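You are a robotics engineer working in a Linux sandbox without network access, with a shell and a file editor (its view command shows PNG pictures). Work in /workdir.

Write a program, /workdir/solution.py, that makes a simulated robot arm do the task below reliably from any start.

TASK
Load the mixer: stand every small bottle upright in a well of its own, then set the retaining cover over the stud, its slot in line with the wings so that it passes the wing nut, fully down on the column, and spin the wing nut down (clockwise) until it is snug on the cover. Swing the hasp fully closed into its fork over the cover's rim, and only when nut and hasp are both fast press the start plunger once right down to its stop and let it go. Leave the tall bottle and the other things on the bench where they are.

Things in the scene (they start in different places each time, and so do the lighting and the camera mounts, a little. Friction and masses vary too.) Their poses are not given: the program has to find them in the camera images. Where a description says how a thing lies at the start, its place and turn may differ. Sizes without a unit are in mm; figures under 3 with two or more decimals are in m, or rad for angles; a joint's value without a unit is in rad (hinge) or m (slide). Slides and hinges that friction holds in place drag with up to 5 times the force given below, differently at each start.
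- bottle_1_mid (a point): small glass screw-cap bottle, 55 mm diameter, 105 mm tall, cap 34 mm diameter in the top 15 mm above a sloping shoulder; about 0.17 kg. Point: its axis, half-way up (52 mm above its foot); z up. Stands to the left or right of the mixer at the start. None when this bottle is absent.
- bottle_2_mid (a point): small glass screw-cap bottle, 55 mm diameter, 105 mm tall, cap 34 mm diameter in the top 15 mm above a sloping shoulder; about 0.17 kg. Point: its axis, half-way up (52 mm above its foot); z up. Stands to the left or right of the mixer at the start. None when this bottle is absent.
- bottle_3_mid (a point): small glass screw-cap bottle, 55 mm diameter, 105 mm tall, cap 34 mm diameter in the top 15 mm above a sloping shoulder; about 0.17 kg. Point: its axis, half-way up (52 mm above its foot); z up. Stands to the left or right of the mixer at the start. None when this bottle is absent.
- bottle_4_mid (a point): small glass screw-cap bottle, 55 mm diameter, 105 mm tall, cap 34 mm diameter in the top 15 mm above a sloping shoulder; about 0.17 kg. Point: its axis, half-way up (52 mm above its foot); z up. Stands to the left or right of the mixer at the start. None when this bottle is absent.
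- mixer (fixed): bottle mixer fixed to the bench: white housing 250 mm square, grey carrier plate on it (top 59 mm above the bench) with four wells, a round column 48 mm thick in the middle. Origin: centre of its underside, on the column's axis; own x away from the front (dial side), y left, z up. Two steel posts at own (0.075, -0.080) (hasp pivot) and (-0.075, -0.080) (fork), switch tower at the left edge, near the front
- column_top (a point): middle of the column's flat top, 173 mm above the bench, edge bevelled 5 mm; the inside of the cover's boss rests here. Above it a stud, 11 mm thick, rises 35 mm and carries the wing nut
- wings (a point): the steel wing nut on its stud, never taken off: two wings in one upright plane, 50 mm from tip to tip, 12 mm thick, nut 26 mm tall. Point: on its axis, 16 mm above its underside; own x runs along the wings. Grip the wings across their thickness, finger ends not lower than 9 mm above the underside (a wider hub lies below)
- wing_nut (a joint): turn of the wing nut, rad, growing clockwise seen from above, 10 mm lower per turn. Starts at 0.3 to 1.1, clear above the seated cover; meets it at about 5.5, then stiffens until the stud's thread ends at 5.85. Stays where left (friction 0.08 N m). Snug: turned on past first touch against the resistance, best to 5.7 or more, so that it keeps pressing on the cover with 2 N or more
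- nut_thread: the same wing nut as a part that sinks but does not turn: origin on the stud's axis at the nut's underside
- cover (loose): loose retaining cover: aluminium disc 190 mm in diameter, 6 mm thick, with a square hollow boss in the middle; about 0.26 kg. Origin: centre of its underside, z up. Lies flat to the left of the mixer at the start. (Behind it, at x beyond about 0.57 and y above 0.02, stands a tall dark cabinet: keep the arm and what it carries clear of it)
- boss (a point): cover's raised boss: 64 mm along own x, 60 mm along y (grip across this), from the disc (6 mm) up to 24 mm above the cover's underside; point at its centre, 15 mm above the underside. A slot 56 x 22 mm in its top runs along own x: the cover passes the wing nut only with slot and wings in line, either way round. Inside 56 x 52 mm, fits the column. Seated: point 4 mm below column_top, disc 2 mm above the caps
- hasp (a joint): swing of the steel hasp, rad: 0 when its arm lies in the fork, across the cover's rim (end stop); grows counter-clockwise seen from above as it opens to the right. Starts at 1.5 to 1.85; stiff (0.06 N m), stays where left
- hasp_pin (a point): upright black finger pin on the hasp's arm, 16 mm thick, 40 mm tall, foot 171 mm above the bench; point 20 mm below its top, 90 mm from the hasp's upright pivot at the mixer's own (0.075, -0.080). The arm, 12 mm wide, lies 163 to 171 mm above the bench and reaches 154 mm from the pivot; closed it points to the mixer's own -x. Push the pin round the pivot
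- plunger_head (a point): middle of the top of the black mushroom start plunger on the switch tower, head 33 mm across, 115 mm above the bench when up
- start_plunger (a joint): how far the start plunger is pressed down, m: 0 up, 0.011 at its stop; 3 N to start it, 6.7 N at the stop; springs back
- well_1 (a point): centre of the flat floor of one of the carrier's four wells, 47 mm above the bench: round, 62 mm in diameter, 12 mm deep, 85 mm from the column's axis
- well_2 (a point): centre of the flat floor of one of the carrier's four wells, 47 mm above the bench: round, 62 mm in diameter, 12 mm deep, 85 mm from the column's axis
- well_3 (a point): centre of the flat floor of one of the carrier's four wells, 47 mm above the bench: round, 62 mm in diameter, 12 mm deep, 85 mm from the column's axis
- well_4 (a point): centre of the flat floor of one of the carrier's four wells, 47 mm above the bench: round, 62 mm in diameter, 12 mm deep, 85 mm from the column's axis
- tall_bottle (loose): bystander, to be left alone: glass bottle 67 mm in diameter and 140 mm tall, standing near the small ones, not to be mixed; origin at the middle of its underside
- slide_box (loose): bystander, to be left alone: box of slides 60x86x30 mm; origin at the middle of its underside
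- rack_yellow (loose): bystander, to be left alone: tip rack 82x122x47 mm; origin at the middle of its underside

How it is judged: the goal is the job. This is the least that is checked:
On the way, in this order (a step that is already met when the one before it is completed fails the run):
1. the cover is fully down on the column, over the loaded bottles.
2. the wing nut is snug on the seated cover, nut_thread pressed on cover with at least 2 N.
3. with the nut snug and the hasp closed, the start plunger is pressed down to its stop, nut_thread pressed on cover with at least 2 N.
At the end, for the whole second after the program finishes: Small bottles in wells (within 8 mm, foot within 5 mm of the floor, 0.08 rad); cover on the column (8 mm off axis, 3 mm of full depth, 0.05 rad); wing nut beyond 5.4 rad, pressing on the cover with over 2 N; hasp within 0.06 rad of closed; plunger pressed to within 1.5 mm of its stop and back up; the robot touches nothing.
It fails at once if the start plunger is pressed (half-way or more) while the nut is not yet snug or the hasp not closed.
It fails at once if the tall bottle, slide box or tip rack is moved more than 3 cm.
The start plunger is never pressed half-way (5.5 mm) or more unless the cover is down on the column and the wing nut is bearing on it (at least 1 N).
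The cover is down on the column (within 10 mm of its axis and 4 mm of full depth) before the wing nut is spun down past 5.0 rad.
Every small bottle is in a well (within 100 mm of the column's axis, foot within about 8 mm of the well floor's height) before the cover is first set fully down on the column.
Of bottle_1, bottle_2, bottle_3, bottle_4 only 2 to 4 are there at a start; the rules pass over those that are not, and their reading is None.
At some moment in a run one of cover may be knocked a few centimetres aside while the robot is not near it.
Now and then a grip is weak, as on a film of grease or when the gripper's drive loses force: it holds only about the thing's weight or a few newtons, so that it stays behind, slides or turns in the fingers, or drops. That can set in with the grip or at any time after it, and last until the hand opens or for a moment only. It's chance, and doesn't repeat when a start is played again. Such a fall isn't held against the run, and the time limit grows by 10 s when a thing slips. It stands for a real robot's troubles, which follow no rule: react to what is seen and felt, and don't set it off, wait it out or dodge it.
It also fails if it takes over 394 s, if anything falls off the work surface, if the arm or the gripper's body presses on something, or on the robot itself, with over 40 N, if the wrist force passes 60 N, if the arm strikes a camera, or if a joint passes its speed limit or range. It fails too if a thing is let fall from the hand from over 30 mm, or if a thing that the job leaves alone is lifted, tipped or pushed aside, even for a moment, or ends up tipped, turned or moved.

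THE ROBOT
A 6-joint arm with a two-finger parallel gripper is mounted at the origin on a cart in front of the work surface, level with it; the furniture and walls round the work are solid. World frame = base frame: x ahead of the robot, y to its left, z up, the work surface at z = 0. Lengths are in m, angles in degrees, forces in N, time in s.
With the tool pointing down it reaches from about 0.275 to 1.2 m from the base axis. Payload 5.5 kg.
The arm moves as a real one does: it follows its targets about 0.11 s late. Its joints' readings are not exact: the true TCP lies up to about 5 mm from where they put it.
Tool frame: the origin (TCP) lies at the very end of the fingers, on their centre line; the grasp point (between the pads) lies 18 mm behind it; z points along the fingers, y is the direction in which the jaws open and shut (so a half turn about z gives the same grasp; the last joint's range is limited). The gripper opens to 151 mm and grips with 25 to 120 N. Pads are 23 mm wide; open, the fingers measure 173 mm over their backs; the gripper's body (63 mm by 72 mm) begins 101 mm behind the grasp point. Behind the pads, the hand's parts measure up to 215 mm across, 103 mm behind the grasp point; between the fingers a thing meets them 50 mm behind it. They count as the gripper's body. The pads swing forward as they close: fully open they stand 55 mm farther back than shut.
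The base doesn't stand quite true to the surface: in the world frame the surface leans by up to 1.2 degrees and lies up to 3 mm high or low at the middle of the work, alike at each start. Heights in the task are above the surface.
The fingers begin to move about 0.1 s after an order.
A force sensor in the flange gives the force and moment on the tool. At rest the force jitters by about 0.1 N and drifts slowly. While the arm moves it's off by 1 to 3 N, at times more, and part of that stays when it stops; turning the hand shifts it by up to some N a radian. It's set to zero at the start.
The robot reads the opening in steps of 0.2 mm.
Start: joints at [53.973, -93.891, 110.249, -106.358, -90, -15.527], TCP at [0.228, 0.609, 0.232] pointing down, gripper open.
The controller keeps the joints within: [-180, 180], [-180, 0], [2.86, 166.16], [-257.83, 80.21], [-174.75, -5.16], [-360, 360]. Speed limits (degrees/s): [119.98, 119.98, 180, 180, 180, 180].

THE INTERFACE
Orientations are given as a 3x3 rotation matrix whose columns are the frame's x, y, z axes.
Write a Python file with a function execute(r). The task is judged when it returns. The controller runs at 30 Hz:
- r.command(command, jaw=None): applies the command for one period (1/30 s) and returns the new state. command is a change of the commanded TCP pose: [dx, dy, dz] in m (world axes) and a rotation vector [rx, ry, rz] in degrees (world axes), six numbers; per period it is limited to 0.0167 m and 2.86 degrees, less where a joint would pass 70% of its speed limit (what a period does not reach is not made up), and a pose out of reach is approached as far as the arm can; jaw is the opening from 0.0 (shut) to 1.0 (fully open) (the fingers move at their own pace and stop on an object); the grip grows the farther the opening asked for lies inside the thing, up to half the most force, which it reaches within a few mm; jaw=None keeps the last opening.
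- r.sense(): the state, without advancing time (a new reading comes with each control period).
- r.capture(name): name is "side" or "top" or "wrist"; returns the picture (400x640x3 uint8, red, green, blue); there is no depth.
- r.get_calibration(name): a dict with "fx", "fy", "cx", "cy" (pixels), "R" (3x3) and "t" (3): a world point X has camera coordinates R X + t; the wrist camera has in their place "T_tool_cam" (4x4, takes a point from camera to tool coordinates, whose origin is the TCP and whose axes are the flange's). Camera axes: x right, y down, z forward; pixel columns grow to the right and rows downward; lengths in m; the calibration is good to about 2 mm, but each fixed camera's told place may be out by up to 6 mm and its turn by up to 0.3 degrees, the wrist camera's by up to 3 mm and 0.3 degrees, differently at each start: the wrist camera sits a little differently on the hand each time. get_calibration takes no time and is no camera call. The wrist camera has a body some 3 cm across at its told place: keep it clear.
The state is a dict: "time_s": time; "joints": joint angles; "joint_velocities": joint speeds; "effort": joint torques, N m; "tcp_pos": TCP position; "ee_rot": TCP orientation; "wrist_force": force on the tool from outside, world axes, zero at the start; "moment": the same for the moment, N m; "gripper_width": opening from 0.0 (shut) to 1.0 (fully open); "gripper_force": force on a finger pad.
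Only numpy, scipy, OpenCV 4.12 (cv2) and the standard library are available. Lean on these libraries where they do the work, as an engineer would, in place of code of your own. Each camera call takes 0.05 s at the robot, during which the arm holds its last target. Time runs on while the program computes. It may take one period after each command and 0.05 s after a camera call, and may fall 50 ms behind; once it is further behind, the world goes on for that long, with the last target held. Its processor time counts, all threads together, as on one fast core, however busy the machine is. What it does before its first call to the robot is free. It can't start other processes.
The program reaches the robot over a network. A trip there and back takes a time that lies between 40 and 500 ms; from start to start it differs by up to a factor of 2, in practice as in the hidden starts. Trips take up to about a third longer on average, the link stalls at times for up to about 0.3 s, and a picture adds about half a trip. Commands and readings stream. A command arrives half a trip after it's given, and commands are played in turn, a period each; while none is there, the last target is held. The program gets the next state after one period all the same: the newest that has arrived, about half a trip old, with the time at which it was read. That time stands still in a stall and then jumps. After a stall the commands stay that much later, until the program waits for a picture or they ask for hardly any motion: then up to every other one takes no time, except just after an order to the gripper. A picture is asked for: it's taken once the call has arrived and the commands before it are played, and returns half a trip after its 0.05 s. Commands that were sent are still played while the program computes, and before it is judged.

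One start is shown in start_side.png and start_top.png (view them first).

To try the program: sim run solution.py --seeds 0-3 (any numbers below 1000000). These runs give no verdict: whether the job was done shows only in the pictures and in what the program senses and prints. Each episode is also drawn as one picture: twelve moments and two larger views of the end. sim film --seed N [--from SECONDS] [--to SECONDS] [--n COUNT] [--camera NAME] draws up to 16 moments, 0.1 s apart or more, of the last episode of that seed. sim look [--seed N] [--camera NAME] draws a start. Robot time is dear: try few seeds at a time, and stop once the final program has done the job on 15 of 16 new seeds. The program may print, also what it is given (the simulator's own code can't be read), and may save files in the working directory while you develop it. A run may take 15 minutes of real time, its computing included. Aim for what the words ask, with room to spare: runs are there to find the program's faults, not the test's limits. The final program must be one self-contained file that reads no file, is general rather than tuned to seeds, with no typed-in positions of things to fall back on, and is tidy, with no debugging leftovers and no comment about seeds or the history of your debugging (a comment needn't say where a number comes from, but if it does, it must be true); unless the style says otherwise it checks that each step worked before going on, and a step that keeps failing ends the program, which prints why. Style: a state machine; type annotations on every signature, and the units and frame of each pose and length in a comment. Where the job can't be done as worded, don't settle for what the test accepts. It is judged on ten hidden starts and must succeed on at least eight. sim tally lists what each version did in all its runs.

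```bash
cd /workdir; ls -la; sim --help; nproc; python3 -V
```

View /workdir/start_side.png

View /workdir/start_top.png

```text
total 860
drwxr-xr-x  3 agent agent   4096 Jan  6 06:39 .
drwxr-xr-x 23 root  root    4096 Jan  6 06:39 ..
drwxr-xr-x  2 agent agent   4096 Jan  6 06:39 pics
-rw-r--r--  1 agent agent 442096 Jan  1  1970 start_side.png
-rw-r--r--  1 agent agent 424865 Jan  1  1970 start_top.png
usage: sim [-h] {run,look,film,tally} ...

positional arguments:
  {run,look,film,tally}

options:
  -h, --help            show this help message and exit
4
Python 3.13.15
```

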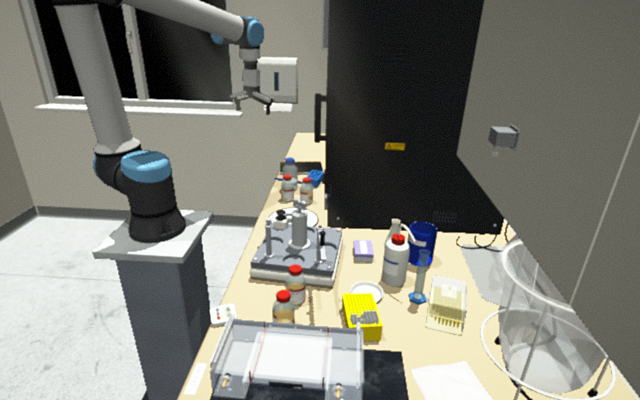

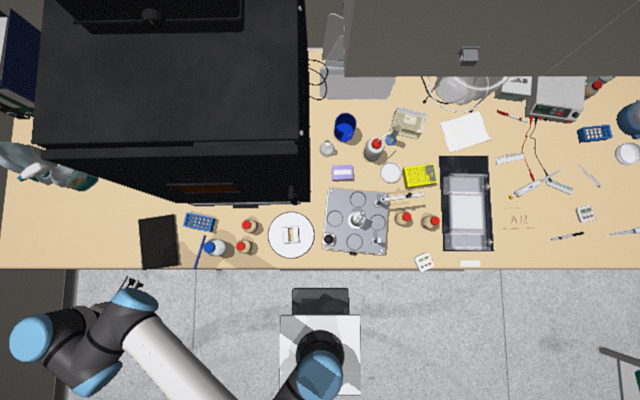

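```bash
cd /workdir; ls pics; for c in run look film tally; do sim $c --help; done; python3 -c "import cv2,scipy,numpy;print(cv2.__version__,scipy.__version__,numpy.__version__)"; pip list 2>/dev/null
```

```bash
cd /workdir; python3 -c "
import cv2
a=cv2.imread('start_top.png');b=cv2.imread('start_side.png');print(a.shape)
cv2.imwrite('/tmp/a.png',cv2.resize(a[140:290,180:480],None,fx=5,fy=5,interpolation=cv2.INTER_CUBIC))
cv2.imwrite('/tmp/b.png',cv2.resize(b[140:340,220:420],None,fx=5,fy=5,interpolation=cv2.INTER_CUBIC))"
```

View /tmp/a.png

View /tmp/b.png

```text
usage: sim run [-h] [--seeds SEEDS] [--film] program

positional arguments:
  program

options:
  -h, --help     show this help message and exit
  --seeds SEEDS
  --film
usage: sim look [-h] [--seed SEED] [--camera CAMERA]

options:
  -h, --help       show this help message and exit
  --seed SEED
  --camera CAMERA
usage: sim film [-h] [--seed SEED] [--from START] [--to STOP] [--n N]
                [--camera CAMERA]

options:
  -h, --help       show this help message and exit
  --seed SEED
  --from START
  --to STOP
  --n N
  --camera CAMERA
usage: sim tally [-h] [program]

positional arguments:
  program

options:
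  -h, --help  show this help message and exit
4.12.0 1.16.1 2.3.5
```

```text
(400, 640, 3)
```

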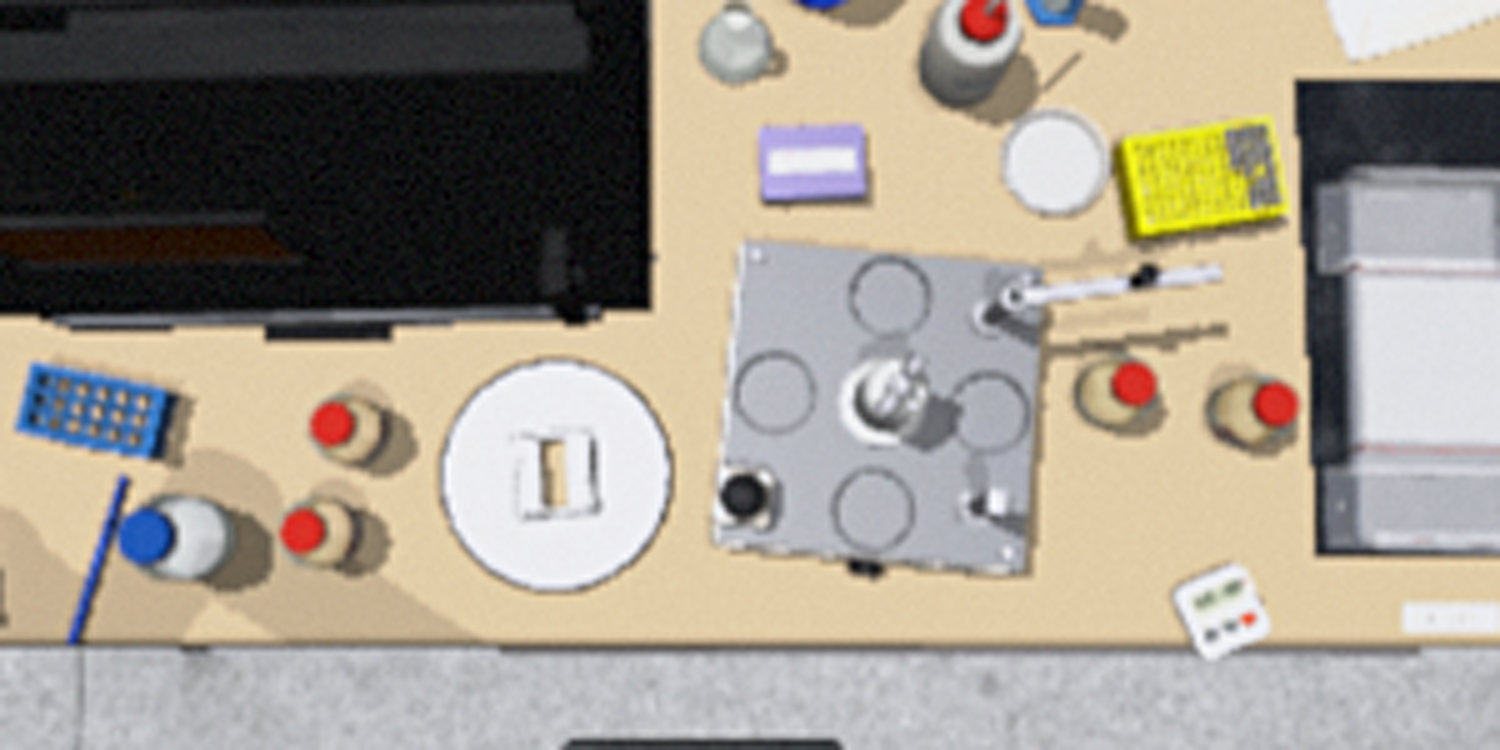

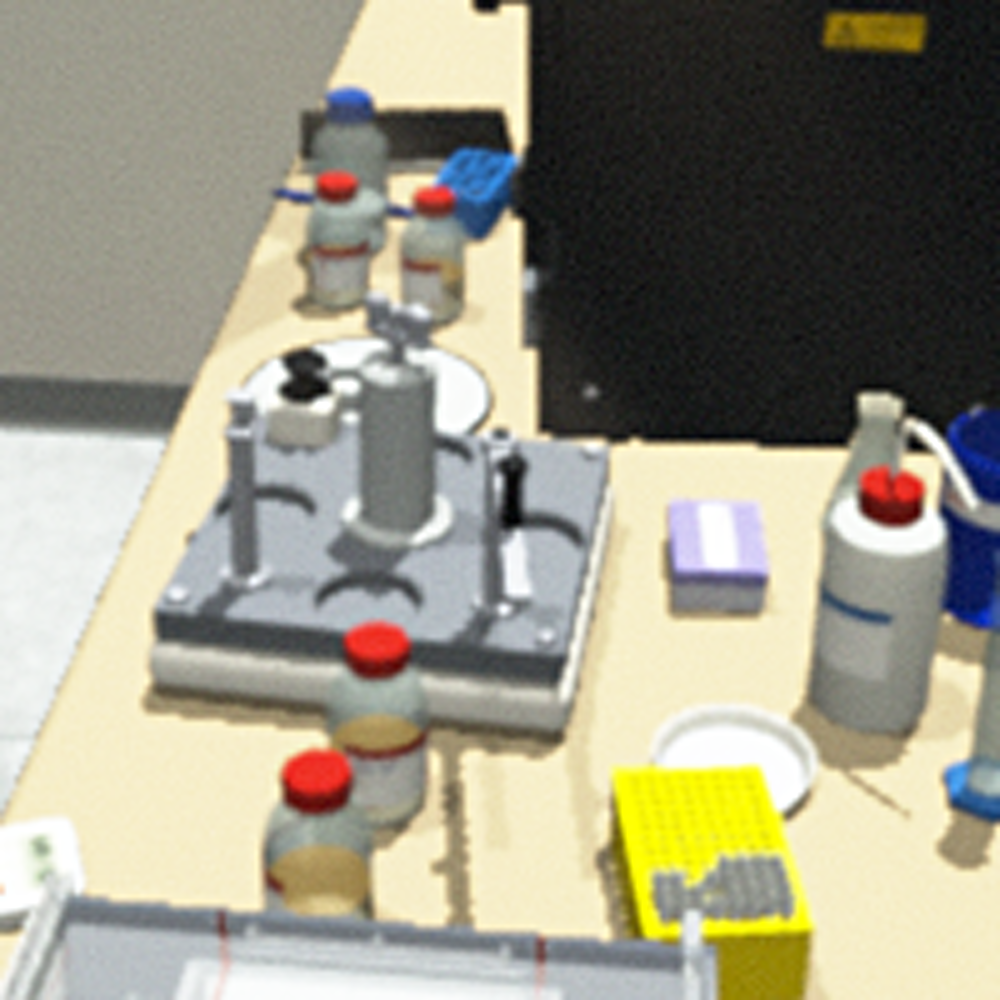

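```bash
cd /workdir; mkdir -p dev; cat > dev/p0.py <<'E'
import numpy as np, cv2, pickle, time
def execute(r):
    s=r.sense(); print(s)
    d={'s':s}
    for n in ['top','side','wrist']:
        d[n]=r.capture(n); d[n+'_c']=r.get_calibration(n); print(n,d[n+'_c'], r.sense()['time_s'])
    pickle.dump(d,open('/workdir/dev/p0_%d.pkl'%int(time.time()*1000),'wb'))
E
sim run dev/p0.py --seeds 0; for s in 1 2 3 4 5 6 7 8; do sim look --seed $s --camera top; done; sim look --seed 0 --camera wrist; ls pics dev
```

```text
seed 0: ran (2.24 s)
  peaks (forces smoothed over 0.04 s; joint_speed as a share of its limit): {'wrist_N': 0.04, 'joint_speed': 0.0}
  printed:
    {'time_s': 0.0, 'joints': array([  53.97242974,  -93.89069163,  110.24890812, -106.35808585,
            -90.00013695,  -15.52767397]), 'joint_velocities': array([ 0.08680304, -0.04709901, -0.16026075, -0.10972304, -0.08661859,
           -0.03188639]), 'effort': array([-2.68238739e-01, -3.98606817e+01, -4.72648077e+01, -4.54664861e+00,
            4.21364298e-03,  6.13226233e-03]), 'tcp_pos': array([0.2276493 , 0.60884448, 0.23200749]), 'ee_rot': array([[ 3.50205686e-01,  9.36672823e-01,  5.91908367e-07],
           [ 9.36672823e-01, -3.50205686e-01, -3.24987375e-06],
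           [-2.83677875e-06,  1.69254875e-06, -1.00000000e+00]]), 'wrist_force': array([0., 0., 0.]), 'moment': array([-6.06161435e-05, -8.52888504e-04,  5.15921126e-04]), 'gripper_force': 0.0, 'gripper_width': 0.9994827586206897}
    top {'fx': 348.6877322072012, 'fy': 348.6877322072012, 'cx': 318.1718159269085, 'cy': 205.0596511495706, 'R': array([[ 0.00265908, -0.99997852,  0.00599079],
           [-0.99151392, -0.00341513, -0.12995573],
           [ 0.12997339, -0.00559439, -0.9915017 ]]), 't': array([0.00685436, 0.59043779, 1.37493986])} 0.225
    side {'fx': 394.7032604342254, 'fy': 394.7032604342254, 'cx': 319.6451937642505, 'cy': 200.60664692693047, 'R': array([[ 0.999068  ,  0.03471307, -0.02565423],
           [-0.00776148, -0.44018155, -0.89787525],
           [-0.04246053,  0.89723754, -0.43950187]]), 't': array([-0.55360745,  0.1227063 ,  1.40565088])} 0.55
    wrist {'fx': 341.92538058814347, 'fy': 341.92538058814347, 'cx': 319.32925225501157, 'cy': 198.58168525733245, 'T_tool_cam': array([[-1.24265293e-05, -9.31520831e-01, -3.63687972e-01,
             9.86629592e-02],
           [ 9.99999237e-01,  4.37554743e-04, -1.15488526e-03,
            -2.13212778e-03],
           [ 1.23493308e-03, -3.63687709e-01,  9.31520116e-01,
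            -2.21935692e-01],
           [ 0.00000000e+00,  0.00000000e+00,  0.00000000e+00,
             1.00000000e+00]])} 0.8583
1 run
picture: /workdir/pics/look_1.png
picture: /workdir/pics/look_2.png
picture: /workdir/pics/look_3.png
picture: /workdir/pics/look_4.png
picture: /workdir/pics/look_5.png
picture: /workdir/pics/look_6.png
picture: /workdir/pics/look_7.png
picture: /workdir/pics/look_8.png
picture: /workdir/pics/look_9.png
dev:
p0.py
p0_1799217630968.pkl

pics:
look_1.png
look_2.png
look_3.png
look_4.png
look_5.png
look_6.png
look_7.png
look_8.png
look_9.png
```

```bash
cd /workdir; python3 -c "
import cv2,numpy as np
ims=[cv2.imread(f'pics/look_{i}.png') for i in range(1,9)];print(ims[0].shape)
ims=[cv2.resize(a[140:290,170:490],None,fx=2.8,fy=2.8,interpolation=cv2.INTER_CUBIC) for a in ims]
cv2.imwrite('/tmp/a.png',np.vstack([np.hstack(ims[i:i+2]) for i in range(0,8,2)]))"
```

View /tmp/a.png

View /workdir/pics/look_9.png

```text
(400, 640, 3)
```

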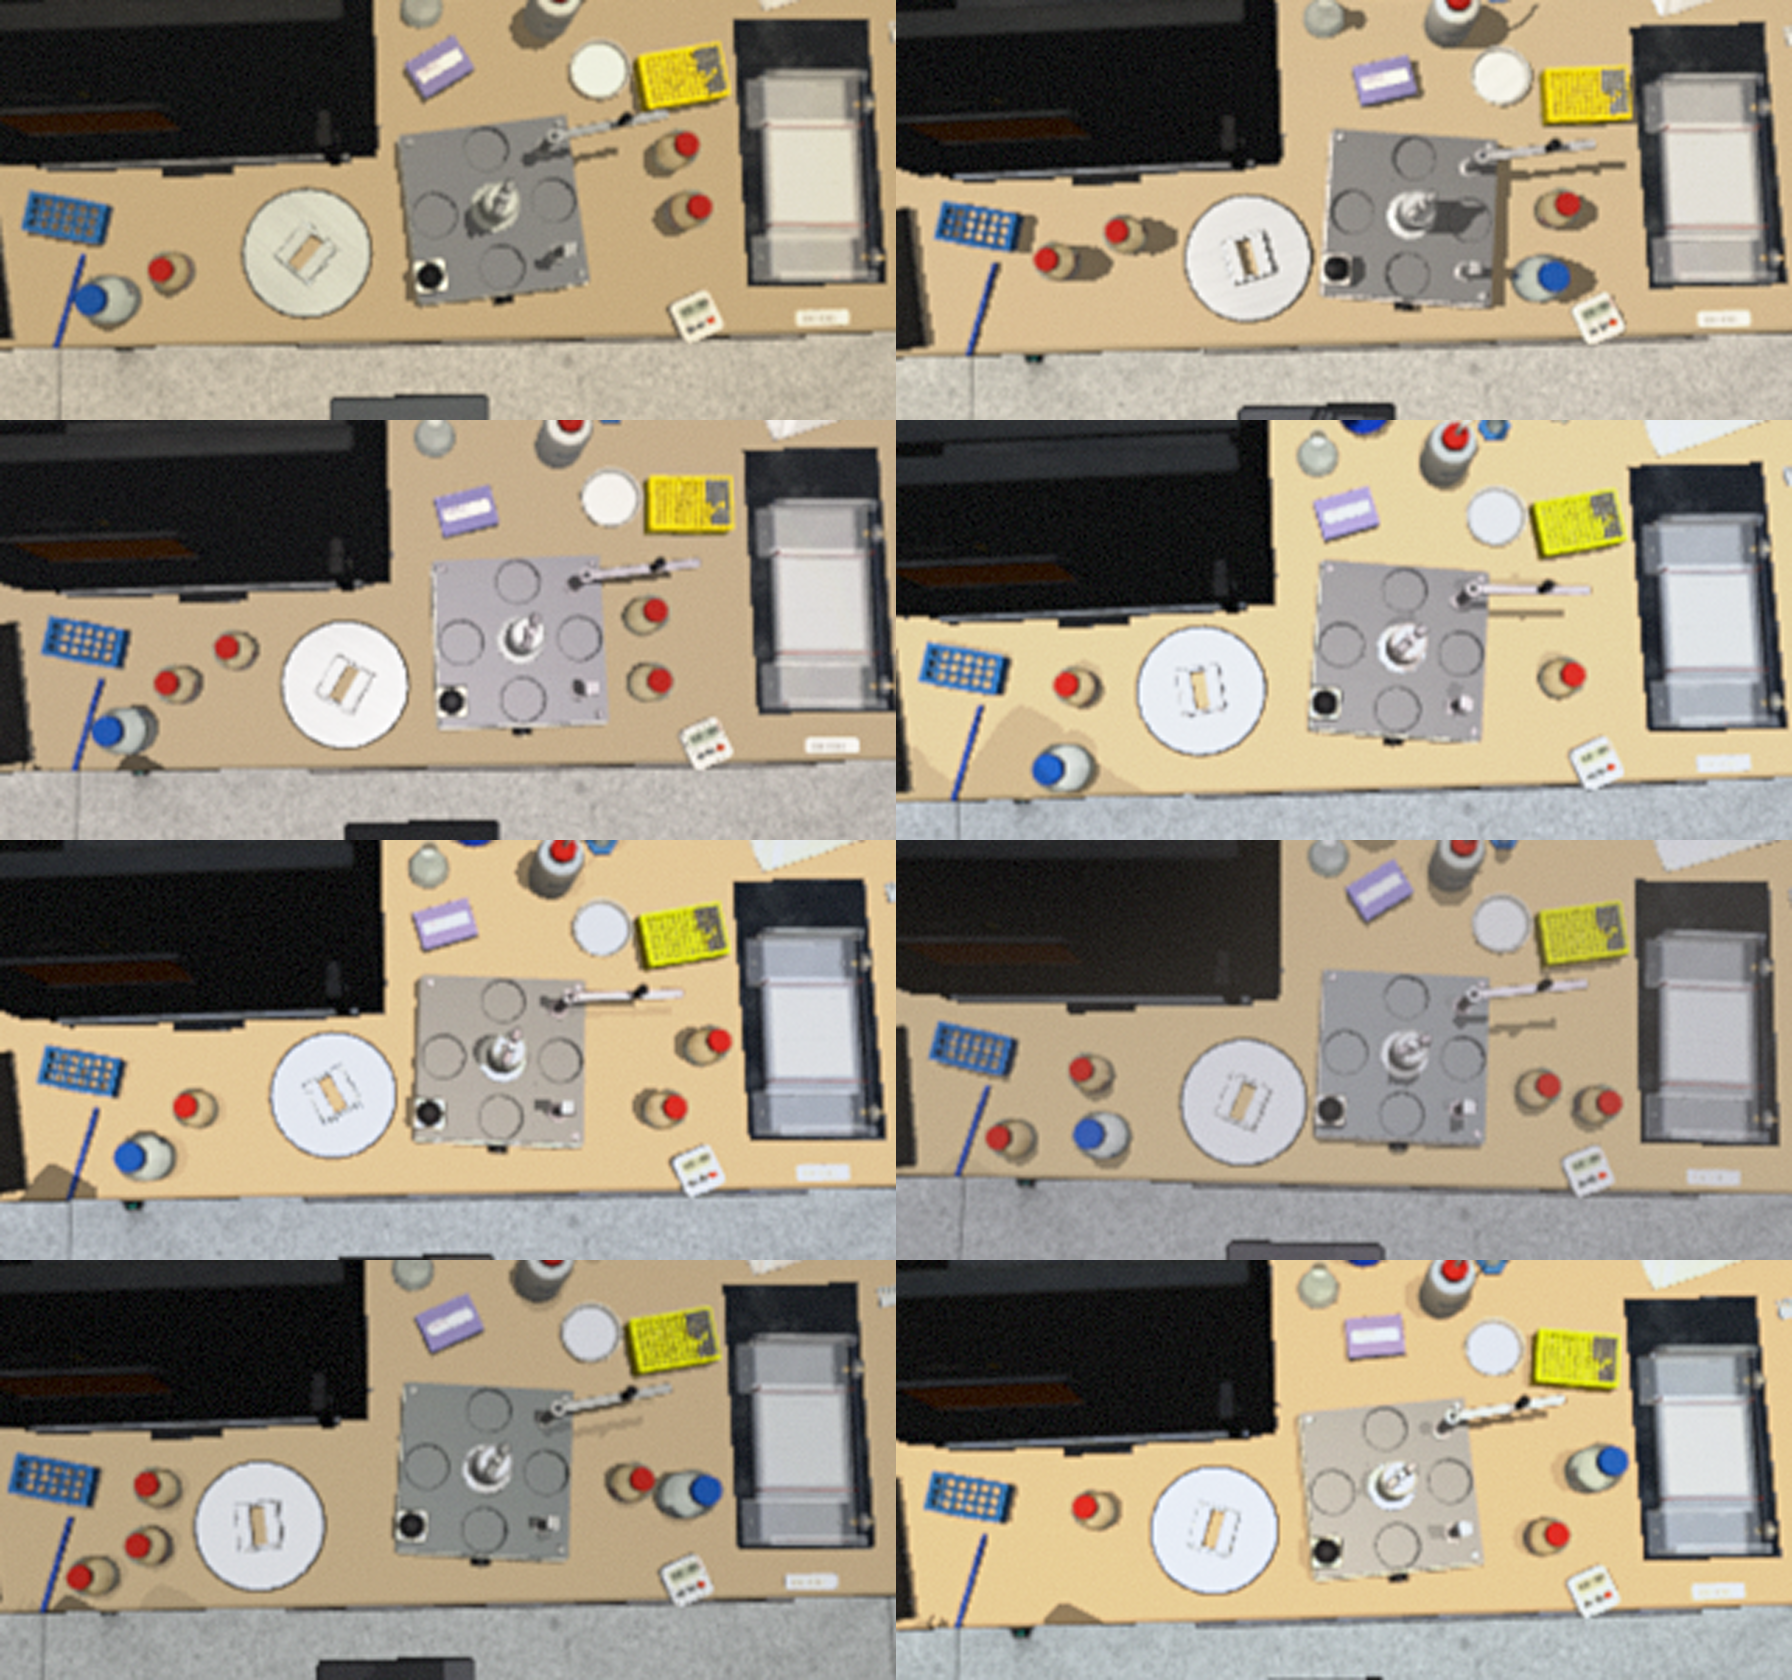

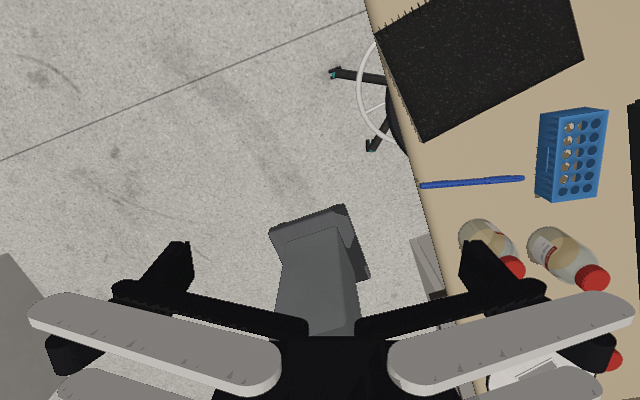

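```bash
cd /workdir; cat > dev/a.py <<'E'
import pickle,glob,numpy as np,cv2
d=pickle.load(open(glob.glob('dev/p0_*.pkl')[0],'rb'))
def fk(q):
    a=[0,-0.6127,-0.57155,0,0,0];dd=[0.1807,0,0,0.17415,0.11985,0.11655];al=[np.pi/2,0,0,np.pi/2,-np.pi/2,0]
    T=np.diag([-1.,-1,1,1]);out=[]
    for i in range(6):
        c,s=np.cos(q[i]),np.sin(q[i]);ca,sa=np.cos(al[i]),np.sin(al[i])
        T=T@np.array([[c,-s*ca,s*sa,a[i]*c],[s,c*ca,-c*sa,a[i]*s],[0,sa,ca,dd[i]],[0,0,0,1]]);out.append(T)
    return out
for T in fk(np.radians(d['s']['joints'])):print(T[:3,3])
print(T)
def rect(n,z,x0=.25,x1=.8,y0=-.55,y1=.65,res=.001):
    c=d[n+'_c'];X,Y=np.meshgrid(np.arange(x1,x0,-res),np.arange(y1,y0,-res),indexing='ij')
    P=np.stack([X,Y,0*X+z],-1)@c['R'].T+c['t']
    return cv2.remap(d[n],(c['fx']*P[...,0]/P[...,2]+c['cx']).astype('f'),(c['fy']*P[...,1]/P[...,2]+c['cy']).astype('f'),cv2.INTER_CUBIC)
for n in ['top','side']: print(-d[n+'_c']['R'].T@d[n+'_c']['t'])
cv2.imwrite('/tmp/a.png',np.vstack([rect('top',.059),rect('top',.105)])[...,::-1])
cv2.imwrite('/tmp/b.png',np.hstack([d['wrist'],d['side']])[...,::-1])
E
python3 dev/a.py
```

View /tmp/a.png

View /tmp/b.png

```text
[0.     0.     0.1807]
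[-0.02445256 -0.03362203  0.79198792]
[0.29811022 0.4098986  0.63101555]
[0.15726919 0.51232918 0.63101555]
[0.2277619  0.60925596 0.63101528]
[0.22776197 0.60925558 0.51446528]
[[ 9.36672823e-01 -3.50205686e-01  5.91908367e-07  2.27761965e-01]
 [-3.50205686e-01 -9.36672823e-01 -3.24987375e-06  6.09255579e-01]
 [ 1.69254875e-06  2.83677875e-06 -1.00000000e+00  5.14465280e-01]
 [ 0.00000000e+00  0.00000000e+00  0.00000000e+00  1.00000000e+00]]
[0.40670346 0.01656258 1.43994492]
[ 0.61372855 -1.18797227  0.71375877]
```

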